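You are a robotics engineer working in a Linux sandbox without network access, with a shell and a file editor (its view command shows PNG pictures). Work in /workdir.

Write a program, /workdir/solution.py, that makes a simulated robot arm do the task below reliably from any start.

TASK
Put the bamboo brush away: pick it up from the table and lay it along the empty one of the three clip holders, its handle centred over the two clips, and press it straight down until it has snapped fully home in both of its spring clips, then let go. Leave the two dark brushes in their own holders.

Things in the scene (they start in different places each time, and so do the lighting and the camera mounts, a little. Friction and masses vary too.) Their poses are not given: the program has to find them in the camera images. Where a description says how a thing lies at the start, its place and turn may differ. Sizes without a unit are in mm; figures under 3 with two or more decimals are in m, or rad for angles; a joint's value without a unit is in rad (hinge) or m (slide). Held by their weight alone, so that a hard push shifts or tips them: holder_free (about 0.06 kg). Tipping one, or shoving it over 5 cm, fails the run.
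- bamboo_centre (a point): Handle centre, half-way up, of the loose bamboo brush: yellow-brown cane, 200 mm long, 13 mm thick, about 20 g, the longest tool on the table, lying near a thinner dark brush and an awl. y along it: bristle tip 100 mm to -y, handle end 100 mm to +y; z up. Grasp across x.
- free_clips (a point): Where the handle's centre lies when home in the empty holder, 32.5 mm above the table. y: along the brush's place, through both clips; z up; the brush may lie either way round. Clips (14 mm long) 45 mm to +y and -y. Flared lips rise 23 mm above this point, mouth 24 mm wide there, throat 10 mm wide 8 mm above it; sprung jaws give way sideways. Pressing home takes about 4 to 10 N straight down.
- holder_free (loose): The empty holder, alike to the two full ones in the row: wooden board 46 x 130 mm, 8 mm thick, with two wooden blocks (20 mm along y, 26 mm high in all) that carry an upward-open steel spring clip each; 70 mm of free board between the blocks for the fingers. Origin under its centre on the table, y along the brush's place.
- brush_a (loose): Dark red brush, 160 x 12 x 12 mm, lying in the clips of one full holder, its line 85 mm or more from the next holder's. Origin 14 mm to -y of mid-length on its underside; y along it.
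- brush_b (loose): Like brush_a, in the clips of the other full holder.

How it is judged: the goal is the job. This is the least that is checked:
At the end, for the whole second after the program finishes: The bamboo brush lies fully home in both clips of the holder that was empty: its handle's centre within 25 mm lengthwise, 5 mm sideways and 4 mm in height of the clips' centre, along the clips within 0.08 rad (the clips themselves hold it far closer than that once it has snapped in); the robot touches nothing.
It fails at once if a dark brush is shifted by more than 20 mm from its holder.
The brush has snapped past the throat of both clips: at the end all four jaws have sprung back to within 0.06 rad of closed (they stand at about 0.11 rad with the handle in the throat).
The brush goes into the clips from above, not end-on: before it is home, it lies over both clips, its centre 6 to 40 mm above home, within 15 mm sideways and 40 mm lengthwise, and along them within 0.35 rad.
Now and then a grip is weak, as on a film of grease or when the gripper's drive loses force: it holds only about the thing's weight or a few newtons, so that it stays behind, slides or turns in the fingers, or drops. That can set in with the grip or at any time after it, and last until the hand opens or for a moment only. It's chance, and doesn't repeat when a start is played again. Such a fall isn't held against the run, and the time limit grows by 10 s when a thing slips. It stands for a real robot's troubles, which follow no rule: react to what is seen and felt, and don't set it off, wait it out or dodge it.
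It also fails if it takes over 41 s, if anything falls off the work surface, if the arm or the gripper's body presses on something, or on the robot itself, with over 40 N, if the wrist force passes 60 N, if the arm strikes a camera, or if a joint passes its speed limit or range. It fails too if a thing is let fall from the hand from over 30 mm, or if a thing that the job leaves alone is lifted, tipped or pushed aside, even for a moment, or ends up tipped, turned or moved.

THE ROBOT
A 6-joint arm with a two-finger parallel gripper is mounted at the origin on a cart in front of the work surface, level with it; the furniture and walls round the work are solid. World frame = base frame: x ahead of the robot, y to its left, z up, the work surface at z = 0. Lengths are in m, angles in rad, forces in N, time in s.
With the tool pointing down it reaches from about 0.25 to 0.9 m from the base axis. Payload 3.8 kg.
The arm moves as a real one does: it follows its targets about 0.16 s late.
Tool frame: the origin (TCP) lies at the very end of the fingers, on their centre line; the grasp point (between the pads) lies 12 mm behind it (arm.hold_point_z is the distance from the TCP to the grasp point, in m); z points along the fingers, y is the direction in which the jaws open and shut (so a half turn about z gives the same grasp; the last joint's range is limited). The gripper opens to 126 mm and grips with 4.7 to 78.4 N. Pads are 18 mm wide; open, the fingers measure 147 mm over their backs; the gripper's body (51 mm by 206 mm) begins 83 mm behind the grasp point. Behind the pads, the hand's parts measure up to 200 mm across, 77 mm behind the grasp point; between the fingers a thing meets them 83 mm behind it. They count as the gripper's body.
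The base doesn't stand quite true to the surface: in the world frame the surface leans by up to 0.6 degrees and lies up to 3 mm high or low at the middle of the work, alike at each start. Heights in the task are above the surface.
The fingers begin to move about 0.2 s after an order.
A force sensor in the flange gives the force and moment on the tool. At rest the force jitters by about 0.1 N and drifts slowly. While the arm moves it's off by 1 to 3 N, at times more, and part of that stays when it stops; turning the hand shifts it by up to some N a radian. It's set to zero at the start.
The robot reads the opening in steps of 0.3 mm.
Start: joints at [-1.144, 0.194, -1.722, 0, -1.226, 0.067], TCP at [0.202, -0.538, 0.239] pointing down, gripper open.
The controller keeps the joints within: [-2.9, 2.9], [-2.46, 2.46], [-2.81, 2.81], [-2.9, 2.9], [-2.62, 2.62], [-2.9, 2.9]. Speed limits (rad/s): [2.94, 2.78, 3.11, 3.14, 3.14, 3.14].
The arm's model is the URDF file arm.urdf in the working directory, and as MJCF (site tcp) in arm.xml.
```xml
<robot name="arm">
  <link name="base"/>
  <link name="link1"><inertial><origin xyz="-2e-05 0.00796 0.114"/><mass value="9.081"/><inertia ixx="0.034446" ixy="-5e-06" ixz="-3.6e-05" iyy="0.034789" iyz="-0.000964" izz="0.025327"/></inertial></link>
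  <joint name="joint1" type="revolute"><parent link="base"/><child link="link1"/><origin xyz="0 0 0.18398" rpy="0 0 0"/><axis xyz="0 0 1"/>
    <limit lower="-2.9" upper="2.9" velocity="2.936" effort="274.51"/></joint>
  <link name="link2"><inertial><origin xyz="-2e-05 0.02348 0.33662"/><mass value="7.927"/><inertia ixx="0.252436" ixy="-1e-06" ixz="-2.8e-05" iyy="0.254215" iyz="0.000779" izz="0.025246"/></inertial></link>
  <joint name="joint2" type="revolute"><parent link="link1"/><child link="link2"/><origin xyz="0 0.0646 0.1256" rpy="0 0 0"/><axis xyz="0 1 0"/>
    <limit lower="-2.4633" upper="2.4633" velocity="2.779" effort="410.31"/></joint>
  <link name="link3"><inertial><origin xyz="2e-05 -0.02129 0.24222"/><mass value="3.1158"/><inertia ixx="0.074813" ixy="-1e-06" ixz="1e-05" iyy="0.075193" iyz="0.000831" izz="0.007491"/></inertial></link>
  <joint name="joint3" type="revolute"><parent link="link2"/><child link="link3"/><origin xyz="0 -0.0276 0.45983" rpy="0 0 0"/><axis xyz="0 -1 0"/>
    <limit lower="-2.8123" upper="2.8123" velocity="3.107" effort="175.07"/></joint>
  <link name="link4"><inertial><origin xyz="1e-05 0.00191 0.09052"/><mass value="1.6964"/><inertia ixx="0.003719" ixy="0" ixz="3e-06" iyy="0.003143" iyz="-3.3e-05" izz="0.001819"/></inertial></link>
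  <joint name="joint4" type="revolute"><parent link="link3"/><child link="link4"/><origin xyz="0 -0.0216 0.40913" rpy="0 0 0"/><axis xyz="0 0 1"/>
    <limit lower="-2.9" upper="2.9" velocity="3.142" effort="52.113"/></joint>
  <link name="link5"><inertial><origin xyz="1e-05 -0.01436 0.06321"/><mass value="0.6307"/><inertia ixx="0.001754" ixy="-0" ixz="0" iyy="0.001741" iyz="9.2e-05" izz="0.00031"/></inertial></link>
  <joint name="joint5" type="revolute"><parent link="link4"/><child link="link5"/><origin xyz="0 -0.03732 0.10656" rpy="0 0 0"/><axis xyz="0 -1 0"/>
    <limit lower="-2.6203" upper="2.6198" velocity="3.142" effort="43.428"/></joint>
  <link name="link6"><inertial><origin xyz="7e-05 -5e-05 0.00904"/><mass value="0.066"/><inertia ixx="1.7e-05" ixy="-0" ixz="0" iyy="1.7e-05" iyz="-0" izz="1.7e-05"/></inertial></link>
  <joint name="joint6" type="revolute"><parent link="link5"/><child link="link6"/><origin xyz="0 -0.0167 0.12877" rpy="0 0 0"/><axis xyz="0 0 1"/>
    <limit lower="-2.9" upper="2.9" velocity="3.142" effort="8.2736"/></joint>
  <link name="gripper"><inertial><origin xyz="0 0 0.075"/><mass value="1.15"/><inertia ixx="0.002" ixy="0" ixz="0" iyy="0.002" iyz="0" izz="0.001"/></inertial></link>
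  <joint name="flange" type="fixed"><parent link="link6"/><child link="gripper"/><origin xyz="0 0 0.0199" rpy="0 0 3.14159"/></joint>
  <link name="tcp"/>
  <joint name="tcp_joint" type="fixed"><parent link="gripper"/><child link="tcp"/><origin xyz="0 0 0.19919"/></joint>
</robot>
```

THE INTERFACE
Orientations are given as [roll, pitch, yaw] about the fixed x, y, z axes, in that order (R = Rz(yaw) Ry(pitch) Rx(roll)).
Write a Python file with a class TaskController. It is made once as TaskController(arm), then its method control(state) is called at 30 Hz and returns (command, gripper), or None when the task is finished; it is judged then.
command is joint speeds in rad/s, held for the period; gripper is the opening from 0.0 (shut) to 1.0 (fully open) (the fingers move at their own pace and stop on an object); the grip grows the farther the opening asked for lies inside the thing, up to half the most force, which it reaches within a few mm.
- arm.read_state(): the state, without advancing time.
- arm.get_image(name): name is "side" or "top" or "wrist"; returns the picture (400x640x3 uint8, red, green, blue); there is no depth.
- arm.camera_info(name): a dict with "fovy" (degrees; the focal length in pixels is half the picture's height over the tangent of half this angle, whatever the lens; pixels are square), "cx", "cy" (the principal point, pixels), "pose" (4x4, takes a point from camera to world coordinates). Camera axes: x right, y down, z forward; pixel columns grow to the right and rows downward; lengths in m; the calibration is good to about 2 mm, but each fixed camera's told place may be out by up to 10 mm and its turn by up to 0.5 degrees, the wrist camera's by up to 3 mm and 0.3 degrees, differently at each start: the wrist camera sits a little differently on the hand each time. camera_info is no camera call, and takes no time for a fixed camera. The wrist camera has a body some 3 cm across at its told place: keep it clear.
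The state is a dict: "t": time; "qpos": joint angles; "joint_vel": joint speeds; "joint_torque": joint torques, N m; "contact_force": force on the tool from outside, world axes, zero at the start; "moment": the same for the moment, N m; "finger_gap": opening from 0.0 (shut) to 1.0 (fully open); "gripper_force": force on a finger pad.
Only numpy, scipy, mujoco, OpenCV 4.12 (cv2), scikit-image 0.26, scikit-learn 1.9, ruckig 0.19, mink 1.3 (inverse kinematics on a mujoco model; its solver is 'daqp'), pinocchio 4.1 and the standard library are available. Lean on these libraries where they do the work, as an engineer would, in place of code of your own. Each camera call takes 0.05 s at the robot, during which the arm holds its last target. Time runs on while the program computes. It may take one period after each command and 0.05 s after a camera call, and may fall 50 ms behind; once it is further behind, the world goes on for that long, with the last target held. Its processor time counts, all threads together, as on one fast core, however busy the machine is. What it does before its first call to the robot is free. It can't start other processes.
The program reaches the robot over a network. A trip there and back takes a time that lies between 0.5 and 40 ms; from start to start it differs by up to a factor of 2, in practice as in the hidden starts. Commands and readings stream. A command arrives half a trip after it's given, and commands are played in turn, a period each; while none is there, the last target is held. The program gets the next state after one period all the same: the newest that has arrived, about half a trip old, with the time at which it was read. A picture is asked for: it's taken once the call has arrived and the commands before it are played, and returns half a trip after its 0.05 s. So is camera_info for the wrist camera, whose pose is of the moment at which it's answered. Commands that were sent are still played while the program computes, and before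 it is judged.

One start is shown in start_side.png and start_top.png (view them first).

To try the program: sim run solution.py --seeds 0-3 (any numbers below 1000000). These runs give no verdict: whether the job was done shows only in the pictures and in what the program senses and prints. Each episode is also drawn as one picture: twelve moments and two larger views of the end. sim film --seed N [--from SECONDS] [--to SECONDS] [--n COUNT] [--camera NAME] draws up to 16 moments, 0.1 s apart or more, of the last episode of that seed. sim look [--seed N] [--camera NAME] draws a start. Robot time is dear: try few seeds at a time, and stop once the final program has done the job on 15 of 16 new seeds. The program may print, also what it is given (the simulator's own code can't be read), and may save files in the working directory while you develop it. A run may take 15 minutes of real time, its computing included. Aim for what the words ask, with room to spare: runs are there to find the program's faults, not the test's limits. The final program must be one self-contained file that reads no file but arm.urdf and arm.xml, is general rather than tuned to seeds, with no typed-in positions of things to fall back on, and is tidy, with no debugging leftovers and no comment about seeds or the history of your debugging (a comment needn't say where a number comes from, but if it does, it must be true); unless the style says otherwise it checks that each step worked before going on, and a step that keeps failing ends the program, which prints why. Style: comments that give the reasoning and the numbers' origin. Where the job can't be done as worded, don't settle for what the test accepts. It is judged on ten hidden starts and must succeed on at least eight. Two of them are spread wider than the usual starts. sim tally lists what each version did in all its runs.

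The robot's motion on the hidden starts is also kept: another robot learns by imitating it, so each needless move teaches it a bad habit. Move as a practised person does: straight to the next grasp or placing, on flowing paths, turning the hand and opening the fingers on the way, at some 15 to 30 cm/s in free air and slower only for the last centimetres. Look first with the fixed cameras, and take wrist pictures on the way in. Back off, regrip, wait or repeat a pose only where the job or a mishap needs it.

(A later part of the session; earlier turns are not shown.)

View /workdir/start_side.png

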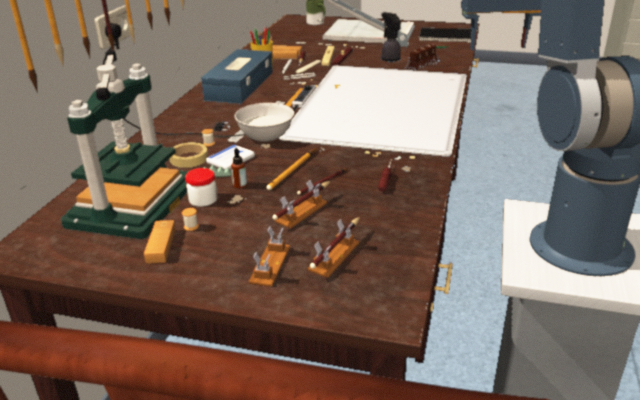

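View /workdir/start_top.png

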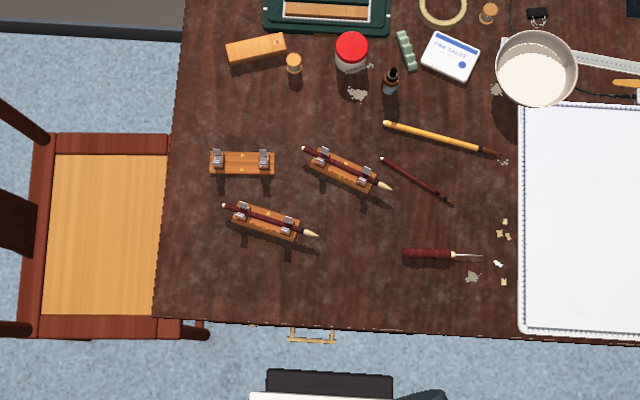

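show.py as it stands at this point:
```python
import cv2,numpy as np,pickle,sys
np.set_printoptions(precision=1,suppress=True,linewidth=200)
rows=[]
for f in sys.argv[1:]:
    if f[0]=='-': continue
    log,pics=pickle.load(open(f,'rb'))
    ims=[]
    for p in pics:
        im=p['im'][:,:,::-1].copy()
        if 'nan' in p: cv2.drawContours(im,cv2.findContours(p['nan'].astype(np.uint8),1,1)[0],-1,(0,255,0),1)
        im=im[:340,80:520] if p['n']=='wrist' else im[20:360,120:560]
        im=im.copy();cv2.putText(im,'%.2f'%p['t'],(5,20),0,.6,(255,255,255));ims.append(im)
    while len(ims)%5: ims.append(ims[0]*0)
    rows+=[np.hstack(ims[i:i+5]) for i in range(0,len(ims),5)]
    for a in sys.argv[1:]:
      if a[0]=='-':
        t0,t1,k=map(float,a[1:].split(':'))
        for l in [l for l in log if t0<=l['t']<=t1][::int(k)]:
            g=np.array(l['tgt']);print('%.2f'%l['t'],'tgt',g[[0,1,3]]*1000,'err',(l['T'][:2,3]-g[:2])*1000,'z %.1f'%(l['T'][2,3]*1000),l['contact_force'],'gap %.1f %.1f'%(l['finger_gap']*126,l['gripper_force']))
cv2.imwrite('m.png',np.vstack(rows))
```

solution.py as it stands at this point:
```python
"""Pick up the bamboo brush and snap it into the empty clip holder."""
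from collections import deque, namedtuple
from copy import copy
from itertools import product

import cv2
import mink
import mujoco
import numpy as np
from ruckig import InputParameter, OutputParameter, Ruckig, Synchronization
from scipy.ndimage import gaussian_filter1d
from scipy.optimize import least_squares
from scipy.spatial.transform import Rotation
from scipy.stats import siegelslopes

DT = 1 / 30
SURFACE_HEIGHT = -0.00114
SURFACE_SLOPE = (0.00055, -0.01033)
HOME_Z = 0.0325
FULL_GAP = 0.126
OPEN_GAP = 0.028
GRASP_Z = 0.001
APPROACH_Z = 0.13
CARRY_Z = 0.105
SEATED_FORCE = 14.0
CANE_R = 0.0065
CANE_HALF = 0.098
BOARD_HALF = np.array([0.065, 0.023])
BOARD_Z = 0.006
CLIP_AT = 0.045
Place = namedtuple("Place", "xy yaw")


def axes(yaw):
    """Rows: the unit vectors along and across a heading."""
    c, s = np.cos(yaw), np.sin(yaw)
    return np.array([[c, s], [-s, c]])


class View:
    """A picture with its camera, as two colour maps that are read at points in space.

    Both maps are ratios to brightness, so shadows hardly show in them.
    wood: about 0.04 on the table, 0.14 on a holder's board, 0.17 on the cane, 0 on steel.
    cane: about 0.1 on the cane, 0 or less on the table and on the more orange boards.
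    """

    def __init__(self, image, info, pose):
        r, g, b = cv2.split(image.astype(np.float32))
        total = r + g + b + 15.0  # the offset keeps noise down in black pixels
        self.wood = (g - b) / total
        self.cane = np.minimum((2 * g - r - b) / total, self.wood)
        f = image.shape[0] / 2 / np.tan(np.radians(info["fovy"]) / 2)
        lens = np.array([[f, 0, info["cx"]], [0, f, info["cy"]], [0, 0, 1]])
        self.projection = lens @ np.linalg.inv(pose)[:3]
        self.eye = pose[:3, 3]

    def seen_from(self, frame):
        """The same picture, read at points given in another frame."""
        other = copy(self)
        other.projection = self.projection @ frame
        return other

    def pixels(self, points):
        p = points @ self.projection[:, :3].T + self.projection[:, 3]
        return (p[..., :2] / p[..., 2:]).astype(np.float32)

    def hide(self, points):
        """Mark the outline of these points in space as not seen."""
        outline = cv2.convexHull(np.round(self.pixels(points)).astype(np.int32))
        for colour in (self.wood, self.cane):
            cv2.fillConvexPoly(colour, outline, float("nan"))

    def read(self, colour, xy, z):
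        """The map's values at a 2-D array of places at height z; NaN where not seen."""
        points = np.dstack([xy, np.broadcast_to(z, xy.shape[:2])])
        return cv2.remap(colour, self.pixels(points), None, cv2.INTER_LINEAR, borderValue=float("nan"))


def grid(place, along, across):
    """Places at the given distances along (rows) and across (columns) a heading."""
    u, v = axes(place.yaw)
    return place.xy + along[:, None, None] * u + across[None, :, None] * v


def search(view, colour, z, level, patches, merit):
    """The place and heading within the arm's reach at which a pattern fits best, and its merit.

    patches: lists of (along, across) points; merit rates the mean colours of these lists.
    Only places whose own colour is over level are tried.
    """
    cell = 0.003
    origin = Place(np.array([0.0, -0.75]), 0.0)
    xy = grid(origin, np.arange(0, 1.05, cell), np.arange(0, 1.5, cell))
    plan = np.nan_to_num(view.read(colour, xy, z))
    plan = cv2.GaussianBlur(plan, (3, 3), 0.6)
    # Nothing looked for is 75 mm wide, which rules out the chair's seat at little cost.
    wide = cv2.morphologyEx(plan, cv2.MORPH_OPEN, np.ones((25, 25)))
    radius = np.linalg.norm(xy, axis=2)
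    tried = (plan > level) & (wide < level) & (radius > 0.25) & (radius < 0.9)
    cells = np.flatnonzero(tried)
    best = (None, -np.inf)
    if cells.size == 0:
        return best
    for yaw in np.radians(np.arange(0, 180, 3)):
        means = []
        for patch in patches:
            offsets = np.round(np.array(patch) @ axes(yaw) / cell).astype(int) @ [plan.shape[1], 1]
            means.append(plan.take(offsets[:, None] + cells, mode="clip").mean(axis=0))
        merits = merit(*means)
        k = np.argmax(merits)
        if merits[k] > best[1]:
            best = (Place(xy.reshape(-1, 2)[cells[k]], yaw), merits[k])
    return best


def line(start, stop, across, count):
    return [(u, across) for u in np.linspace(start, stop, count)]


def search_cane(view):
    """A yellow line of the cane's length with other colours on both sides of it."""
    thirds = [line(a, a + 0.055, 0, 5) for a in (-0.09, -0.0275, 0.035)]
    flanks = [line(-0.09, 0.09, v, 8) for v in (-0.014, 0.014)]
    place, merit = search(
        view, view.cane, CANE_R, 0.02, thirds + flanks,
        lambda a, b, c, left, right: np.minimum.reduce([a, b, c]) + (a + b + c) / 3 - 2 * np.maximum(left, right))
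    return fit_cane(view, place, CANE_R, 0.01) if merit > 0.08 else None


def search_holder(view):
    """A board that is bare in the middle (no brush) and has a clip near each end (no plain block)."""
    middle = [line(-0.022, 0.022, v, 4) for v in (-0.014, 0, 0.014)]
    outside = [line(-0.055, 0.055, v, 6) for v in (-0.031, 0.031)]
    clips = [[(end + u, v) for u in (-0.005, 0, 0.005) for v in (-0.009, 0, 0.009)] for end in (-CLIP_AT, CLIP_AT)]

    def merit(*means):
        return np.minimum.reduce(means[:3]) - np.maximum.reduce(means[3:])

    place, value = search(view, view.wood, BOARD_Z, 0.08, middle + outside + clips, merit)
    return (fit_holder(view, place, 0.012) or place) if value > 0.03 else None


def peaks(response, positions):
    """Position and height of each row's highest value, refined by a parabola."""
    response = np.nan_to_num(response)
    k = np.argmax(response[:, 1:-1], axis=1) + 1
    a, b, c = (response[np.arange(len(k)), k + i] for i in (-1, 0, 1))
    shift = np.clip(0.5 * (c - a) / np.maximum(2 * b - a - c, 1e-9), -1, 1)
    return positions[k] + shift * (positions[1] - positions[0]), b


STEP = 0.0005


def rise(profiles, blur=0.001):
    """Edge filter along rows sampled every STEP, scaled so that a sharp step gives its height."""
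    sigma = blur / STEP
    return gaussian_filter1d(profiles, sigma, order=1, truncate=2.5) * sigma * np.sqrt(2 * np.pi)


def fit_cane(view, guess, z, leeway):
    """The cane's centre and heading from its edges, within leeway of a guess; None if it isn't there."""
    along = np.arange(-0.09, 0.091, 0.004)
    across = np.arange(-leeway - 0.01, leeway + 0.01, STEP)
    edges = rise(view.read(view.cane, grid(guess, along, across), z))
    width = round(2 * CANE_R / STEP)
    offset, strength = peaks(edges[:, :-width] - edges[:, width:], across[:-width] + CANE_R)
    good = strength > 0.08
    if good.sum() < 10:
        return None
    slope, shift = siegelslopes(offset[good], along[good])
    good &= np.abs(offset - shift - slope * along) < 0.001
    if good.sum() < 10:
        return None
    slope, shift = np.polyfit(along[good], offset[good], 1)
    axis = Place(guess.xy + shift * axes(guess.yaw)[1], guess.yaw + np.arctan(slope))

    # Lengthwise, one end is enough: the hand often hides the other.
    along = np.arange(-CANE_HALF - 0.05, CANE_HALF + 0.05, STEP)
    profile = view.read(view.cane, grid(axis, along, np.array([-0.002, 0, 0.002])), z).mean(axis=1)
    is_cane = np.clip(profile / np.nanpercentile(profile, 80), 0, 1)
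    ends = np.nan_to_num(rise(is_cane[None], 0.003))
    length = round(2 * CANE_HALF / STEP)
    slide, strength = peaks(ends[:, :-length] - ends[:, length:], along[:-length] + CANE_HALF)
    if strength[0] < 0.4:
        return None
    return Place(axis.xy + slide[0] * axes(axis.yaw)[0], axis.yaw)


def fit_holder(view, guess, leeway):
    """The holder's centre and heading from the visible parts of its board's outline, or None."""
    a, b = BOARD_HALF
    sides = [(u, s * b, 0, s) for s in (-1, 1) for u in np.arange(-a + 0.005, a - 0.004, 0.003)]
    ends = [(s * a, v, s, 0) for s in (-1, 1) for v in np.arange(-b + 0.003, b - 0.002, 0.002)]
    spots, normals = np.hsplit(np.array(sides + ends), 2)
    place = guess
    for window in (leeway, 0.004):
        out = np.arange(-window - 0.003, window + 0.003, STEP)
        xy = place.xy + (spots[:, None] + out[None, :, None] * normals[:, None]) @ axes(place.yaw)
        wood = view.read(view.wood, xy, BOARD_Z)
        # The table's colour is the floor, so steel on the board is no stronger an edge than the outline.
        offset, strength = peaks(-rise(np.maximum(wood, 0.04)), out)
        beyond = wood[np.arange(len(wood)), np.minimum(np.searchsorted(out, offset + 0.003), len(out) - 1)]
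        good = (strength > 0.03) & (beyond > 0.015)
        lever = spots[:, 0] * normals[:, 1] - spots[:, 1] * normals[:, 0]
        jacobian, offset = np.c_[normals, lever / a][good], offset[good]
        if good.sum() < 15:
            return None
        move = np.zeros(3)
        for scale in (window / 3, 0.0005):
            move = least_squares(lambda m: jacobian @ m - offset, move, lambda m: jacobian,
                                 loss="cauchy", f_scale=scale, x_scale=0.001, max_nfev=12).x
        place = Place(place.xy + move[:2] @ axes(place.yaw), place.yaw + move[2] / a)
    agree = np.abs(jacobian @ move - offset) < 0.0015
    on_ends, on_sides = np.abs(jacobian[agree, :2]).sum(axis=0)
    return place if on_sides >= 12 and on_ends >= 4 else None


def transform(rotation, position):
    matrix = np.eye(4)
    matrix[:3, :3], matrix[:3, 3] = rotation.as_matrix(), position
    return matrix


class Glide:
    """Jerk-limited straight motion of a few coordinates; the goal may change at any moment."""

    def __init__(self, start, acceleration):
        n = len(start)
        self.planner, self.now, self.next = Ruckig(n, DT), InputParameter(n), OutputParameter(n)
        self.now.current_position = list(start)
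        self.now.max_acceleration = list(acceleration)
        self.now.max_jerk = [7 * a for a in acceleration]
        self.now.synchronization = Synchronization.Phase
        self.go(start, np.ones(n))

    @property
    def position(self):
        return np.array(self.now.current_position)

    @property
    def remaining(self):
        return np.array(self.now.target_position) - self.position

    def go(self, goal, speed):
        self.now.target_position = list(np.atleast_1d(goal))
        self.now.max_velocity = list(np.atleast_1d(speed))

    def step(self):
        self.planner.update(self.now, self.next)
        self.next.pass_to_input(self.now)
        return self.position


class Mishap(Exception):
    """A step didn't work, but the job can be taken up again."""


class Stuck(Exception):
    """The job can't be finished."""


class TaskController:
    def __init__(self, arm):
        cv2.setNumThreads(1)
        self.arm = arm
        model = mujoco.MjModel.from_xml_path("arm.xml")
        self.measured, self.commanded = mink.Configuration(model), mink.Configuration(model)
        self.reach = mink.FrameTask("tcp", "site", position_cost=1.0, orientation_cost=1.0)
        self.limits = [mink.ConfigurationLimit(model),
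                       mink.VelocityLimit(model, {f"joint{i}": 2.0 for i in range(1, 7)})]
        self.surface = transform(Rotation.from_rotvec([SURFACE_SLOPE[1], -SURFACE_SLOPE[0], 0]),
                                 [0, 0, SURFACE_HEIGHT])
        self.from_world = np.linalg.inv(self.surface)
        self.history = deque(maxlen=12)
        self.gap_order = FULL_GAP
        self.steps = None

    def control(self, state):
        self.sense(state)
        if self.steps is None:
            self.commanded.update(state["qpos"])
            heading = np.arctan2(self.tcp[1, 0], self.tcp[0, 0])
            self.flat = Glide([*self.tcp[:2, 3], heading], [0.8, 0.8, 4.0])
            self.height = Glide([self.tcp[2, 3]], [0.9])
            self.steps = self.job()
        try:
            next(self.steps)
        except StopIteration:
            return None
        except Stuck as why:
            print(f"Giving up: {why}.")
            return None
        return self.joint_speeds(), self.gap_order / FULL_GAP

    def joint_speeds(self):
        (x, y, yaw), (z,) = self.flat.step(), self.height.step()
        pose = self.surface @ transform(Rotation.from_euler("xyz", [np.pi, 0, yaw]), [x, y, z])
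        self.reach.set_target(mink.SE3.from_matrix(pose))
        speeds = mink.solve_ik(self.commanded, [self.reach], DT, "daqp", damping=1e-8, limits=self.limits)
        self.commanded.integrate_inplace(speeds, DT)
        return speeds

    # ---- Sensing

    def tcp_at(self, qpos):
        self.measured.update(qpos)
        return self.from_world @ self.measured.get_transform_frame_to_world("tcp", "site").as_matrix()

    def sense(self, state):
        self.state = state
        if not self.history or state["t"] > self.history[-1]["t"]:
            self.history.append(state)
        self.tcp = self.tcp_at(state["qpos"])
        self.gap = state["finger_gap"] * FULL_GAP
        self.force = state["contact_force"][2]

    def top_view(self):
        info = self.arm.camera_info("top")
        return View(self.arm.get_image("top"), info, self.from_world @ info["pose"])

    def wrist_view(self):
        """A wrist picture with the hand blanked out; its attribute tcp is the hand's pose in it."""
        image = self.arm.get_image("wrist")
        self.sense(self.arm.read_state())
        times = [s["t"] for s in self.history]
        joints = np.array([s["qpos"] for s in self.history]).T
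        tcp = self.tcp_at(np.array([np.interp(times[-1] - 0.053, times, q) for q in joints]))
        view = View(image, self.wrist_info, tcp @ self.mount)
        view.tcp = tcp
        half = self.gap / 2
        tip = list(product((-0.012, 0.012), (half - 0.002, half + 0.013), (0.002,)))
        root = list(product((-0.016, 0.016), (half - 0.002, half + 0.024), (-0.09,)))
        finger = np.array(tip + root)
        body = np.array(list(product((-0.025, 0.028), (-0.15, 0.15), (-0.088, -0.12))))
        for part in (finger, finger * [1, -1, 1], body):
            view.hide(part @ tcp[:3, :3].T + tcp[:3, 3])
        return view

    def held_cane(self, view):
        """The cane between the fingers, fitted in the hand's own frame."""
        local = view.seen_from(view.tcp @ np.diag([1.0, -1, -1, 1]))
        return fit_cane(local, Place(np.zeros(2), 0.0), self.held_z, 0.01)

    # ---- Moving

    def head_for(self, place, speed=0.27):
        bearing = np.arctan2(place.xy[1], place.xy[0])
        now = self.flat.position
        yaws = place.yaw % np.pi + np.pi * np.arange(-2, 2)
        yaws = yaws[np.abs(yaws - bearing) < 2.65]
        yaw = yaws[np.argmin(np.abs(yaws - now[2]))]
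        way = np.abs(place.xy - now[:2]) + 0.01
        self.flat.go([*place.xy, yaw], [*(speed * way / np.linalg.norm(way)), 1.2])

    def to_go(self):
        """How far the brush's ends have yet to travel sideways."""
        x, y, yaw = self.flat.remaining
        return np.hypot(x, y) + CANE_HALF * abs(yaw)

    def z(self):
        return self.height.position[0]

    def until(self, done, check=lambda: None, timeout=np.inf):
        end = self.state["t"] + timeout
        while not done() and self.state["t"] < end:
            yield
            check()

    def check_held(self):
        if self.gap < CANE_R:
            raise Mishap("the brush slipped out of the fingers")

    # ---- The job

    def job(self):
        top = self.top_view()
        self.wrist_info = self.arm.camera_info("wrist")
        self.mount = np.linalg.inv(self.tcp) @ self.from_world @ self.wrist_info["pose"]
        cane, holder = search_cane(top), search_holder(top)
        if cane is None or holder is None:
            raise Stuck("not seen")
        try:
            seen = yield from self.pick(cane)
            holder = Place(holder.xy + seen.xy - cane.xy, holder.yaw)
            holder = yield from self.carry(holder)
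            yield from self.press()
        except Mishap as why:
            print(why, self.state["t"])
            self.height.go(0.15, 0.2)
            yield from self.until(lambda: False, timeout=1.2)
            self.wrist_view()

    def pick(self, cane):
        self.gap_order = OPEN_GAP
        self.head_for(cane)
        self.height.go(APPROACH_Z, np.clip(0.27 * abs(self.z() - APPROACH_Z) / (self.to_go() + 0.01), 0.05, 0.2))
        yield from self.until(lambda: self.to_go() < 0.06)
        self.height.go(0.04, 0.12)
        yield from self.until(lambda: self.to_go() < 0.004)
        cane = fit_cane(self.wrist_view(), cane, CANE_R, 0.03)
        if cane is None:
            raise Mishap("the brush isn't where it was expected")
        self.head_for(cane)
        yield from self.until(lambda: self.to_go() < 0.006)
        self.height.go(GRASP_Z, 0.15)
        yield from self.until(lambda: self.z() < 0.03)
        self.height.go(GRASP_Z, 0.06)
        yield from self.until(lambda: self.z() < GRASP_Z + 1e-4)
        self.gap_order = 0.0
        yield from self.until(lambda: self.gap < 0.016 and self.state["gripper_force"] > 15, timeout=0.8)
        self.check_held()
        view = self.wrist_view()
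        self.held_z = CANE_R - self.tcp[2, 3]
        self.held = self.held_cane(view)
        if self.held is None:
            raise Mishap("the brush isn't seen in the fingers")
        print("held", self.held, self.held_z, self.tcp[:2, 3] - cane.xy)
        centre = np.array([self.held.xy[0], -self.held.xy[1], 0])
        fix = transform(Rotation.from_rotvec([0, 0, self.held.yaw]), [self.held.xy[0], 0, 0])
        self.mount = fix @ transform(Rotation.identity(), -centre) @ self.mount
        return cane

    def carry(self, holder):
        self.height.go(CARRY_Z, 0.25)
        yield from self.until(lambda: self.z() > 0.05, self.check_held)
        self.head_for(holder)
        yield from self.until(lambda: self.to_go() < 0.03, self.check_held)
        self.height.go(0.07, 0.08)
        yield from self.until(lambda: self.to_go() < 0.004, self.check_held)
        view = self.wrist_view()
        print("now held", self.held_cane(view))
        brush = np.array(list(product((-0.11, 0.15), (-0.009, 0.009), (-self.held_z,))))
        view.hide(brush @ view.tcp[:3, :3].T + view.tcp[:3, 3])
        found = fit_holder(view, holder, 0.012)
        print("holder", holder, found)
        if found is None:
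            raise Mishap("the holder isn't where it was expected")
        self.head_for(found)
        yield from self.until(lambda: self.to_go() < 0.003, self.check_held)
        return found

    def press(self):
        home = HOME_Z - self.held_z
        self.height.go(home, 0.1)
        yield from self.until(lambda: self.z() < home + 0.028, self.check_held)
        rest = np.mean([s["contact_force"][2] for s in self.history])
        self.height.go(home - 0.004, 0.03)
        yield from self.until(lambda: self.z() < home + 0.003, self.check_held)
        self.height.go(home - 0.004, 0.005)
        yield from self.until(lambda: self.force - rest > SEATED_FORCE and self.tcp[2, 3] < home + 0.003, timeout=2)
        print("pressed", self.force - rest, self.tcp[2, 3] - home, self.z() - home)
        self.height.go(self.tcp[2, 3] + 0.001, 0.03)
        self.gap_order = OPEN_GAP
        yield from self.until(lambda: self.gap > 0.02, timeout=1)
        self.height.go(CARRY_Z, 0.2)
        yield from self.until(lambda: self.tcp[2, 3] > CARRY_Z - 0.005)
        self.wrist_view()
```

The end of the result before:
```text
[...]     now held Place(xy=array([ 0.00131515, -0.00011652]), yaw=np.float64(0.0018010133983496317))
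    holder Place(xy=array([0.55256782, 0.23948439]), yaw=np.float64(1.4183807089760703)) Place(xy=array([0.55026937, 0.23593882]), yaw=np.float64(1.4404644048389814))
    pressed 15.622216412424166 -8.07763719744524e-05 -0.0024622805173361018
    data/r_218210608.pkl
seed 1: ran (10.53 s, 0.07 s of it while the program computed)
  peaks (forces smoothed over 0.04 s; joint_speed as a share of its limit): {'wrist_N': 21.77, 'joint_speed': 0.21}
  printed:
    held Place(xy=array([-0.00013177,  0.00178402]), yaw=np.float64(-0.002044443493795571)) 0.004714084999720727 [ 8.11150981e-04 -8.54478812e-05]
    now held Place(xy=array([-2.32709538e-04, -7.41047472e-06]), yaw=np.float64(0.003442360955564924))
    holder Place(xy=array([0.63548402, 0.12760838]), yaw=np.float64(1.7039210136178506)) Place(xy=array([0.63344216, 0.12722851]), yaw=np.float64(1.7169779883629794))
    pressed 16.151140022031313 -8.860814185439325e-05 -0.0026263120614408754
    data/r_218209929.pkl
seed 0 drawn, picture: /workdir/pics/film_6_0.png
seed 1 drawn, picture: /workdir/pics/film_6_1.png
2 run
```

```bash
cd /workdir; python show.py data/r_218210608.pkl -2.3:10:2;python show.py data/r_218210608.pkl data/r_218209929.pkl
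```

View /workdir/m.png

View /workdir/pics/film_6_0.png

```text
2.31 tgt [ 463.2 -136.5   99.1] err [-2.1 -3.3] z 121.2 [ 3.1 -0.2  0.6] gap 27.9 0.0
2.38 tgt [ 462.1 -135.6   90.8] err [ 2.6 -3.1] z 115.9 [ 2.1 -1.4 -0.2] gap 27.9 0.0
2.44 tgt [ 461.  -134.    81.2] err [ 6.6 -4.4] z 109.7 [ 3.7 -0.7  0.1] gap 27.9 0.0
2.51 tgt [ 460.2 -133.1   71.2] err [ 7.3 -4.7] z 101.4 [ 3.  -2.2 -0.1] gap 27.9 0.0
2.58 tgt [ 460.2 -133.1   61.2] err [ 5.2 -3.5] z 91.2 [ 2.9 -1.7  0.5] gap 27.9 0.0
2.64 tgt [ 460.2 -133.1   51.2] err [ 2.9 -2.1] z 80.7 [ 3.2 -1.1 -0.2] gap 27.9 0.0
2.71 tgt [ 460.2 -133.1   41.2] err [ 1.8 -1.3] z 70.5 [ 2.7 -0.8 -0.9] gap 27.9 0.0
2.77 tgt [ 460.2 -133.1   31.2] err [ 1.7 -1.1] z 60.6 [ 3.1 -0.6 -0.9] gap 27.9 0.0
2.84 tgt [ 460.2 -133.1   21.2] err [ 1.9 -1.1] z 50.7 [ 2.9 -1.6 -0.2] gap 27.9 0.0
2.91 tgt [ 460.2 -133.1   12.3] err [ 2.1 -1. ] z 40.8 [ 3.7 -1.9 -0.2] gap 27.9 0.0
2.98 tgt [ 460.2 -133.1    6.1] err [ 2.  -0.9] z 30.8 [ 3.2 -1.  -0.3] gap 27.9 0.0
3.04 tgt [ 460.2 -133.1    3.5] err [ 1.8 -0.7] z 21.3 [ 3.3 -0.6  0.4] gap 27.9 0.0
3.11 tgt [ 460.2 -133.1    3.2] err [ 1.1 -0.5] z 13.1 [ 3.7 -0.5 -1. ] gap 27.9 0.0
3.17 tgt [ 460.2 -133.1    3.4] err [ 0.3 -0.3] z 7.5 [ 2.7 -1.3 -1.1] gap 27.9 0.0
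3.24 tgt [ 460.2 -133.1    2.4] err [ 0.1 -0.3] z 4.9 [ 2.9 -1.3 -0.2] gap 27.9 0.0
3.31 tgt [ 460.2 -133.1    1.2] err [ 0.6 -0.4] z 4.3 [ 3.  -1.4 -0.3] gap 27.9 0.0
3.38 tgt [ 460.2 -133.1    1. ] err [ 1.4 -0.6] z 4.2 [ 2.5 -1.6  0.1] gap 27.9 0.0
3.44 tgt [ 460.2 -133.1    1. ] err [ 1.9 -0.7] z 3.8 [ 2.5 -1.2  0.1] gap 27.9 0.0
3.51 tgt [ 460.2 -133.1    1. ] err [ 1.9 -0.6] z 3.1 [ 2.5 -0.8 -0.1] gap 27.9 0.0
3.58 tgt [ 460.2 -133.1    1. ] err [ 1.7 -0.6] z 2.6 [ 2.2 -0.9 -0.2] gap 27.9 0.0
3.64 tgt [ 460.2 -133.1    1. ] err [ 1.4 -0.5] z 2.2 [ 2.5 -1.4 -0.7] gap 20.4 0.0
3.71 tgt [ 460.2 -133.1    1. ] err [ 1.  -0.5] z 2.0 [ 2.6 -0.9  5.9] gap 12.7 39.2
3.83 tgt [ 460.2 -133.1    2. ] err [ 1.  -0.5] z 2.0 [ 2.4 -0.9  5.9] gap 12.7 39.2
3.89 tgt [ 460.2 -133.1    5.8] err [ 1.  -0.5] z 2.0 [ 2.7 -0.7  5.8] gap 12.7 39.2
3.96 tgt [ 460.2 -133.1   13.6] err [ 1.  -0.5] z 2.0 [ 2.9 -1.   6. ] gap 12.7 39.2
4.03 tgt [ 460.2 -133.1   25.3] err [ 0.9 -0.5] z 2.1 [ 3.5 -0.9 -1.7] gap 12.7 39.2
4.09 tgt [ 460.2 -133.1   40.2] err [-1.6 -0.1] z 4.9 [ 2.9 -1.  -2.3] gap 12.7 39.2
4.16 tgt [ 460.2 -133.1   56.6] err [-4.3  0.6] z 12.6 [ 2.9 -2.1 -2.2] gap 12.7 39.2
4.22 tgt [ 460.3 -132.8   72.6] err [-6.   0.7] z 24.2 [ 3.3 -2.1 -1.3] gap 12.7 39.2
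4.29 tgt [ 460.8 -130.9   86.3] err [-6.4 -1.2] z 38.8 [ 2.4 -1.1 -1.2] gap 12.7 39.2
4.36 tgt [ 462.  -125.8   96.3] err [-6.5 -6.4] z 54.8 [ 2.6 -1.6 -1.5] gap 12.7 39.2
4.42 tgt [ 464.2 -117.2  102.3] err [ -7.  -14.3] z 70.1 [ 2.5 -1.6 -0.2] gap 12.7 39.2
4.49 tgt [ 467.2 -105.   104.6] err [ -8.1 -23.8] z 83.0 [ 3.1 -1.7  0. ] gap 12.7 39.2
4.56 tgt [471.  -89.6 105. ] err [ -9.9 -33.5] z 92.4 [ 3.2 -1.4 -0.7] gap 12.7 39.2
4.62 tgt [475.2 -72.5 105. ] err [-11.3 -41.4] z 98.3 [ 3.2 -3.   0.2] gap 12.7 39.2
4.69 tgt [479.5 -55.1 105. ] err [-12.3 -46.3] z 101.1 [ 2.6 -3.   0.5] gap 12.7 39.2
4.76 tgt [483.8 -37.8 105. ] err [-13.2 -48.6] z 102.2 [ 3.  -2.6 -0.8] gap 12.7 39.2
4.83 tgt [488.1 -20.4 105. ] err [-13.3 -49.6] z 103.8 [ 3.2 -1.7 -1.5] gap 12.7 39.2
4.89 tgt [492.5  -3.  105. ] err [-12.8 -49.8] z 105.4 [ 3.2 -1.5 -0.1] gap 12.7 39.2
4.96 tgt [496.8  14.4 105. ] err [-12.5 -49.9] z 106.2 [ 2.8 -1.7 -0.1] gap 12.7 39.2
5.03 tgt [501.1  31.8 105. ] err [-12.4 -49.8] z 106.4 [ 3.4 -1.9 -0.3] gap 12.7 39.2
5.09 tgt [505.4  49.2 105. ] err [-12.4 -49.9] z 106.3 [ 2.5 -1.5 -1.6] gap 12.7 39.2
5.16 tgt [509.7  66.6 105. ] err [-12.5 -49.9] z 106.3 [ 1.5 -2.5 -1.8] gap 12.7 39.2
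5.22 tgt [514.  84. 105.] err [-12.5 -49.9] z 106.3 [ 4.3 -2.4 -0.4] gap 12.7 39.2
5.29 tgt [518.3 101.4 105. ] err [-12.4 -49.9] z 106.3 [ 3.8 -2.1 -0.8] gap 12.7 39.2
5.36 tgt [522.6 118.7 105. ] err [-12.4 -50. ] z 106.4 [ 3.2 -1.6  0.2] gap 12.7 39.2
5.42 tgt [526.9 136.1 105. ] err [-12.4 -50. ] z 106.4 [ 2.9 -1.9 -0.9] gap 12.7 39.2
5.49 tgt [531.3 153.5 105. ] err [-12.3 -50. ] z 106.5 [ 3.2 -2.6  0.2] gap 12.7 39.2
5.56 tgt [535.6 170.9 105. ] err [-12.3 -50. ] z 106.6 [ 3.2 -1.7  0.3] gap 12.7 39.2
5.62 tgt [539.9 188.2 105. ] err [-12.2 -50. ] z 106.6 [ 3.1 -1.4 -0.9] gap 12.7 39.2
5.69 tgt [543.9 204.6 105. ] err [-12. -49.] z 106.7 [ 3.5 -1.9  0.3] gap 12.7 39.2
5.76 tgt [547.3 218.4 105. ] err [-11.  -45.5] z 106.7 [ 3.2 -2.  -0.6] gap 12.7 39.2
5.83 tgt [549.9 228.7 104. ] err [ -9.3 -39. ] z 106.8 [ 3.8 -2.2 -0.4] gap 12.7 39.2
5.89 tgt [551.5 235.4 100.5] err [ -7.  -30.2] z 106.7 [ 3.6 -2.4  0.1] gap 12.7 39.2
5.96 tgt [552.3 238.6  95.3] err [ -2.3 -12.8] z 104.9 [ 4.  -1.1  0.5] gap 12.7 39.2
6.08 tgt [551.9 238.7  90. ] err [-0.4 -6.4] z 102.2 [ 3.8 -0.1 -0.3] gap 12.7 39.2
6.14 tgt [551.2 237.4  84.7] err [ 0.2 -2.2] z 98.7 [ 3.7 -1.   0.2] gap 12.7 39.2
6.21 tgt [550.5 236.1  79. ] err [ 0.2 -0.4] z 94.6 [ 2.6 -2.5 -0.9] gap 12.7 39.2
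6.28 tgt [550.3 235.9  72.5] err [2.6 1. ] z 91.0 [ 3.  -1.3 -0.5] gap 12.7 39.2
6.34 tgt [550.3 235.9  65.8] err [4.  1.9] z 86.8 [ 4.1 -1.7  0.4] gap 12.7 39.2
6.41 tgt [550.3 235.9  59.1] err [3.2 2.2] z 80.7 [ 3.3 -1.6  0.1] gap 12.7 39.2
6.47 tgt [550.3 235.9  52.5] err [1.9 1.8] z 73.4 [ 2.9 -1.1  0.3] gap 12.7 39.2
6.54 tgt [550.3 235.9  46.9] err [0.9 1.4] z 65.9 [ 2.7 -2.  -0.3] gap 12.7 39.2
6.61 tgt [550.3 235.9  44. ] err [0.4 1.4] z 58.6 [ 3.1 -1.5 -0.7] gap 12.7 39.2
6.67 tgt [550.3 235.9  44.3] err [0.  1.3] z 52.2 [ 3.2 -1.2 -0.5] gap 12.7 39.2
6.74 tgt [550.3 235.9  46.1] err [-0.4  1.2] z 47.5 [ 3.2 -1.4 -0.8] gap 12.7 39.2
6.81 tgt [550.3 235.9  47.6] err [-0.5  1.1] z 45.4 [ 2.8 -1.9  2.7] gap 12.7 39.2
6.88 tgt [550.3 235.9  47.1] err [-0.5  1.2] z 45.3 [ 2.6 -1.8  1.8] gap 12.7 39.2
6.94 tgt [550.3 235.9  45.2] err [-0.5  1.2] z 45.4 [ 2.6 -1.6  1.7] gap 12.7 39.2
7.01 tgt [550.3 235.9  43.2] err [-0.5  1.1] z 45.4 [ 2.5 -0.8  1.8] gap 12.7 39.2
7.08 tgt [550.3 235.9  41.2] err [-0.3  0.8] z 45.4 [ 2.5 -0.7  1.8] gap 12.7 39.2
7.14 tgt [550.3 235.9  39.2] err [0.6 0.8] z 45.3 [ 2.1 -1.1  2.8] gap 12.7 39.2
7.21 tgt [550.3 235.9  37.2] err [1.8 1.1] z 45.3 [ 2.3 -1.3  2.6] gap 12.7 39.2
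7.28 tgt [550.3 235.9  35.2] err [2.5 1.2] z 44.4 [ 2.8 -1.2  5. ] gap 12.7 39.2
7.34 tgt [550.3 235.9  33.2] err [2.4 1.2] z 42.3 [ 3.  -1.6  3.1] gap 12.7 39.2
7.41 tgt [550.3 235.9  31.2] err [2.1 1. ] z 39.7 [ 3.3 -1.3  2.3] gap 12.7 39.2
7.47 tgt [550.3 235.9  29.3] err [1.7 0.7] z 37.0 [ 4.5 -1.4  1.9] gap 12.7 39.2
7.54 tgt [550.3 235.9  28.2] err [1.4 0.6] z 34.5 [ 4.6 -0.5  2.1] gap 12.7 39.2
7.61 tgt [550.3 235.9  28.4] err [1.2 0.5] z 32.1 [ 4.4 -1.1  1.7] gap 12.7 39.2
7.67 tgt [550.3 235.9  28.3] err [0.8 0.3] z 30.3 [ 3.6 -0.9 -0.1] gap 12.7 39.2
7.74 tgt [550.3 235.9  28. ] err [0.3 0.1] z 29.2 [ 3.7 -1.  -1.3] gap 12.7 39.2
7.81 tgt [550.3 235.9  27.7] err [0.2 0. ] z 28.8 [ 3.9 -1.1 -1.4] gap 12.7 39.2
7.88 tgt [550.3 235.9  27.3] err [0.4 0.1] z 28.7 [ 4.  -0.9 -1.1] gap 12.7 39.2
7.94 tgt [550.3 235.9  27. ] err [0.5 0.2] z 28.6 [ 3.9 -1.  -1. ] gap 12.7 39.2
8.01 tgt [550.3 235.9  26.7] err [0.6 0.2] z 28.4 [ 3.7 -1.3 -0.8] gap 12.7 39.2
8.07 tgt [550.3 235.9  26.3] err [0.7 0.3] z 28.1 [ 4.1 -0.8 -0.8] gap 12.7 39.2
8.14 tgt [550.3 235.9  26. ] err [0.7 0.3] z 27.9 [ 1.9 -1.7  9.7] gap 12.7 39.2
8.21 tgt [550.3 235.9  25.7] err [0.7 0.3] z 27.9 [ 1.3 -1.9 12.7] gap 12.7 39.2
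8.28 tgt [550.3 235.9  25.4] err [0.7 0.3] z 27.9 [ 0.7 -2.  15.6] gap 12.7 39.2
8.34 tgt [550.3 235.9  26. ] err [0.8 0.3] z 27.9 [-0.8 -2.3 21.2] gap 12.7 39.2
8.41 tgt [550.3 235.9  27.7] err [0.8 0.3] z 27.9 [-1.2 -2.7 22.9] gap 12.7 39.2
8.47 tgt [550.3 235.9  28.8] err [0.8 0.3] z 27.8 [-1.  -2.6 23. ] gap 12.7 39.2
8.54 tgt [550.3 235.9  28.9] err [0.8 0.4] z 27.6 [ 4.8 -0.2  0.9] gap 20.1 0.0
8.61 tgt [550.3 235.9  29.7] err [0.8 0.3] z 27.6 [ 3.9 -1.4  0. ] gap 26.2 0.0
8.68 tgt [550.3 235.9  33.1] err [0.7 0.3] z 27.5 [ 3.6 -1.4 -0.2] gap 27.6 0.0
8.74 tgt [550.3 235.9  40.3] err [0.7 0.3] z 27.5 [ 3.5 -1.4 -0.1] gap 27.9 0.0
8.81 tgt [550.3 235.9  51.2] err [-0.1 -0.1] z 27.9 [ 3.7 -1.2 -1.4] gap 27.9 0.0
8.88 tgt [550.3 235.9  64.1] err [-2.3 -1.3] z 31.3 [ 3.2 -1.4 -2.6] gap 27.9 0.0
8.94 tgt [550.3 235.9  77.4] err [-4.  -2.3] z 38.8 [ 1.7 -2.3 -2.1] gap 27.9 0.0
9.01 tgt [550.3 235.9  89.3] err [-4.  -2.1] z 50.7 [ 2.4 -2.1 -0.9] gap 27.9 0.0
9.07 tgt [550.3 235.9  98.2] err [-2.2 -1.4] z 65.0 [ 3.3 -2.2 -0.1] gap 27.9 0.0
9.14 tgt [550.3 235.9 103.2] err [-0.6 -0.7] z 78.7 [ 4.2 -1.4  0.6] gap 27.9 0.0
9.21 tgt [550.3 235.9 104.8] err [ 0.3 -0.4] z 90.2 [ 2.6 -2.3 -0.3] gap 27.9 0.0
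9.28 tgt [550.3 235.9 105. ] err [ 1.  -0.2] z 98.5 [ 3.5 -1.3  1.3] gap 27.9 0.0
```

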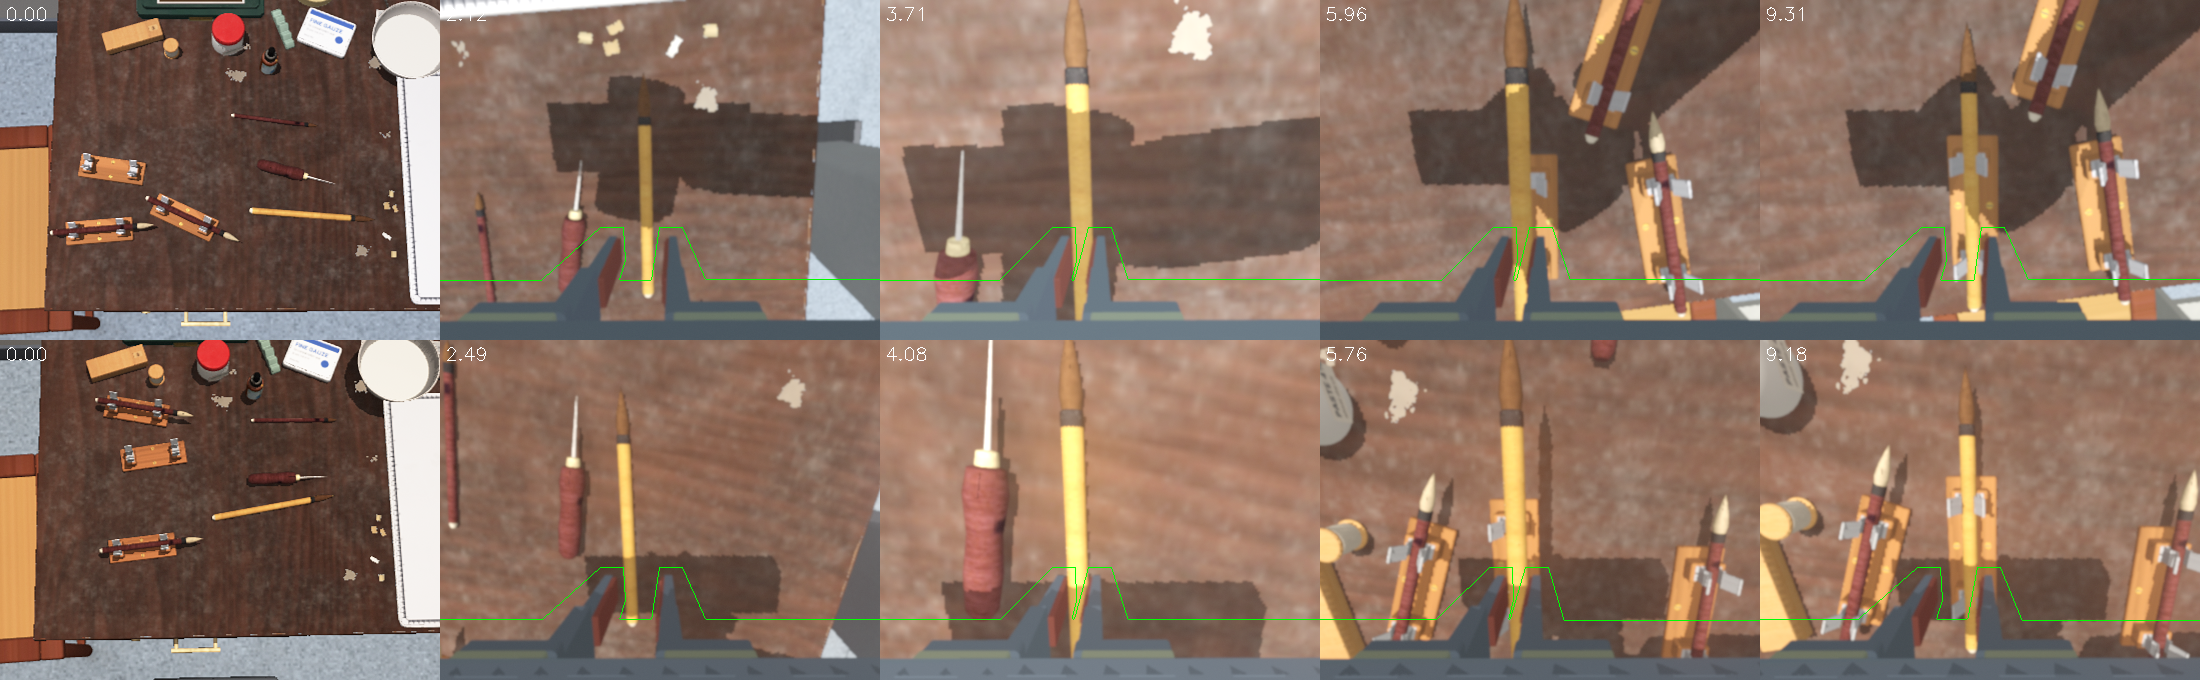

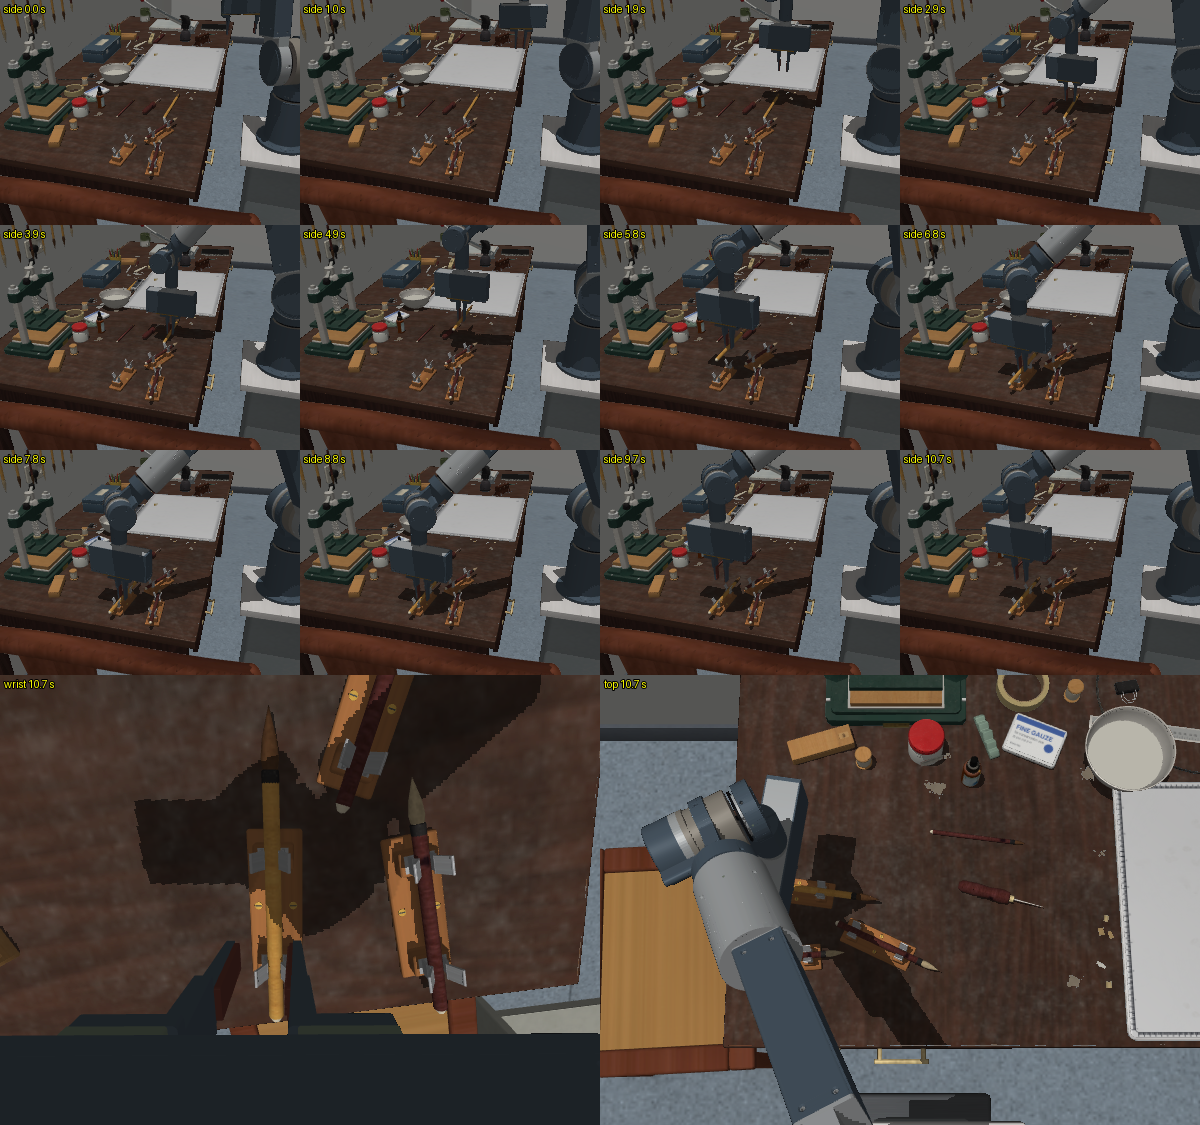

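```bash
cd /workdir; python - <<'E'
s=open('solution.py').read()
s=s.replace('''    def go(self, goal, speed):
''','''    def go(self, goal, speed, arrive=0.0):
        self.now.target_velocity = [arrive] * len(self.position)
''')
s=s.replace('''        self.height.go(GRASP_Z, 0.15)
        yield from self.until(lambda: self.z() < 0.03)
        self.height.go(GRASP_Z, 0.06)
''','''        self.height.go(GRASP_Z, 0.15)
''')
s=s.replace('''        self.height.go(home, 0.1)
        yield from self.until(lambda: self.z() < home + 0.028, self.check_held)
''','''        self.height.go(home + 0.022, 0.1, -0.035)
        yield from self.until(lambda: self.z() < home + 0.0225, self.check_held)
''').replace('''        self.height.go(home - 0.004, 0.03)
        yield from self.until(lambda: self.z() < home + 0.003, self.check_held)
        self.height.go(home - 0.004, 0.005)
''','''        self.height.go(home, 0.04, -0.005)
        yield from self.until(lambda: self.z() < home + 0.0001, self.check_held)
        self.height.go(home - 0.004, 0.006)
''')
open('solution.py','w').write(s)
E
cat solution.py wrap.txt > dev.py; sim run dev.py --seeds 23,25,38 | tee out.txt; python show.py $(grep -o 'data/r_.*pkl' out.txt)
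```

View /workdir/m.png

```text
seed 23: ran (7.25 s, 0.08 s of it while the program computed)
  peaks (forces smoothed over 0.04 s; joint_speed as a share of its limit): {'wrist_N': 1.5, 'joint_speed': 0.21}
  printed:
    held Place(xy=array([ 0.00098853, -0.00032807]), yaw=np.float64(-0.0032198213800837022)) 0.004641564366096298 [0.00087914 0.00039188]
    the brush slipped out of the fingers 4.7
    data/r_218355982.pkl
seed 25: ran (9.72 s, 0.06 s of it while the program computed)
  peaks (forces smoothed over 0.04 s; joint_speed as a share of its limit): {'wrist_N': 21.73, 'joint_speed': 0.22}
  printed:
    held Place(xy=array([-0.00047302,  0.00175964]), yaw=np.float64(-0.00021536293652603468)) 0.004253356153670756 [ 0.00130741 -0.0002614 ]
    now held Place(xy=array([-0.00045874,  0.00033601]), yaw=np.float64(-0.0028175534308394466))
    holder Place(xy=array([0.62587405, 0.07129765]), yaw=np.float64(1.5342087739189687)) Place(xy=array([0.62422894, 0.0713837 ]), yaw=np.float64(1.541287472948039))
    pressed 14.748126430478655 -7.086517622697033e-05 -0.002549502492535379
    data/r_218356865.pkl
seed 38: ran (7.4 s)
  peaks (forces smoothed over 0.04 s; joint_speed as a share of its limit): {'wrist_N': 1.5, 'joint_speed': 0.24}
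  printed:
    held Place(xy=array([-9.99616421e-05, -7.14000124e-04]), yaw=np.float64(-0.0018582077626383008)) 0.004643892477873873 [8.42599342e-04 2.95761638e-05]
    the brush slipped out of the fingers 4.85
    data/r_218355685.pkl
seed 23 drawn, picture: /workdir/pics/film_9_23.png
seed 25 drawn, picture: /workdir/pics/film_9_25.png
seed 38 drawn, picture: /workdir/pics/film_9_38.png
3 run
```

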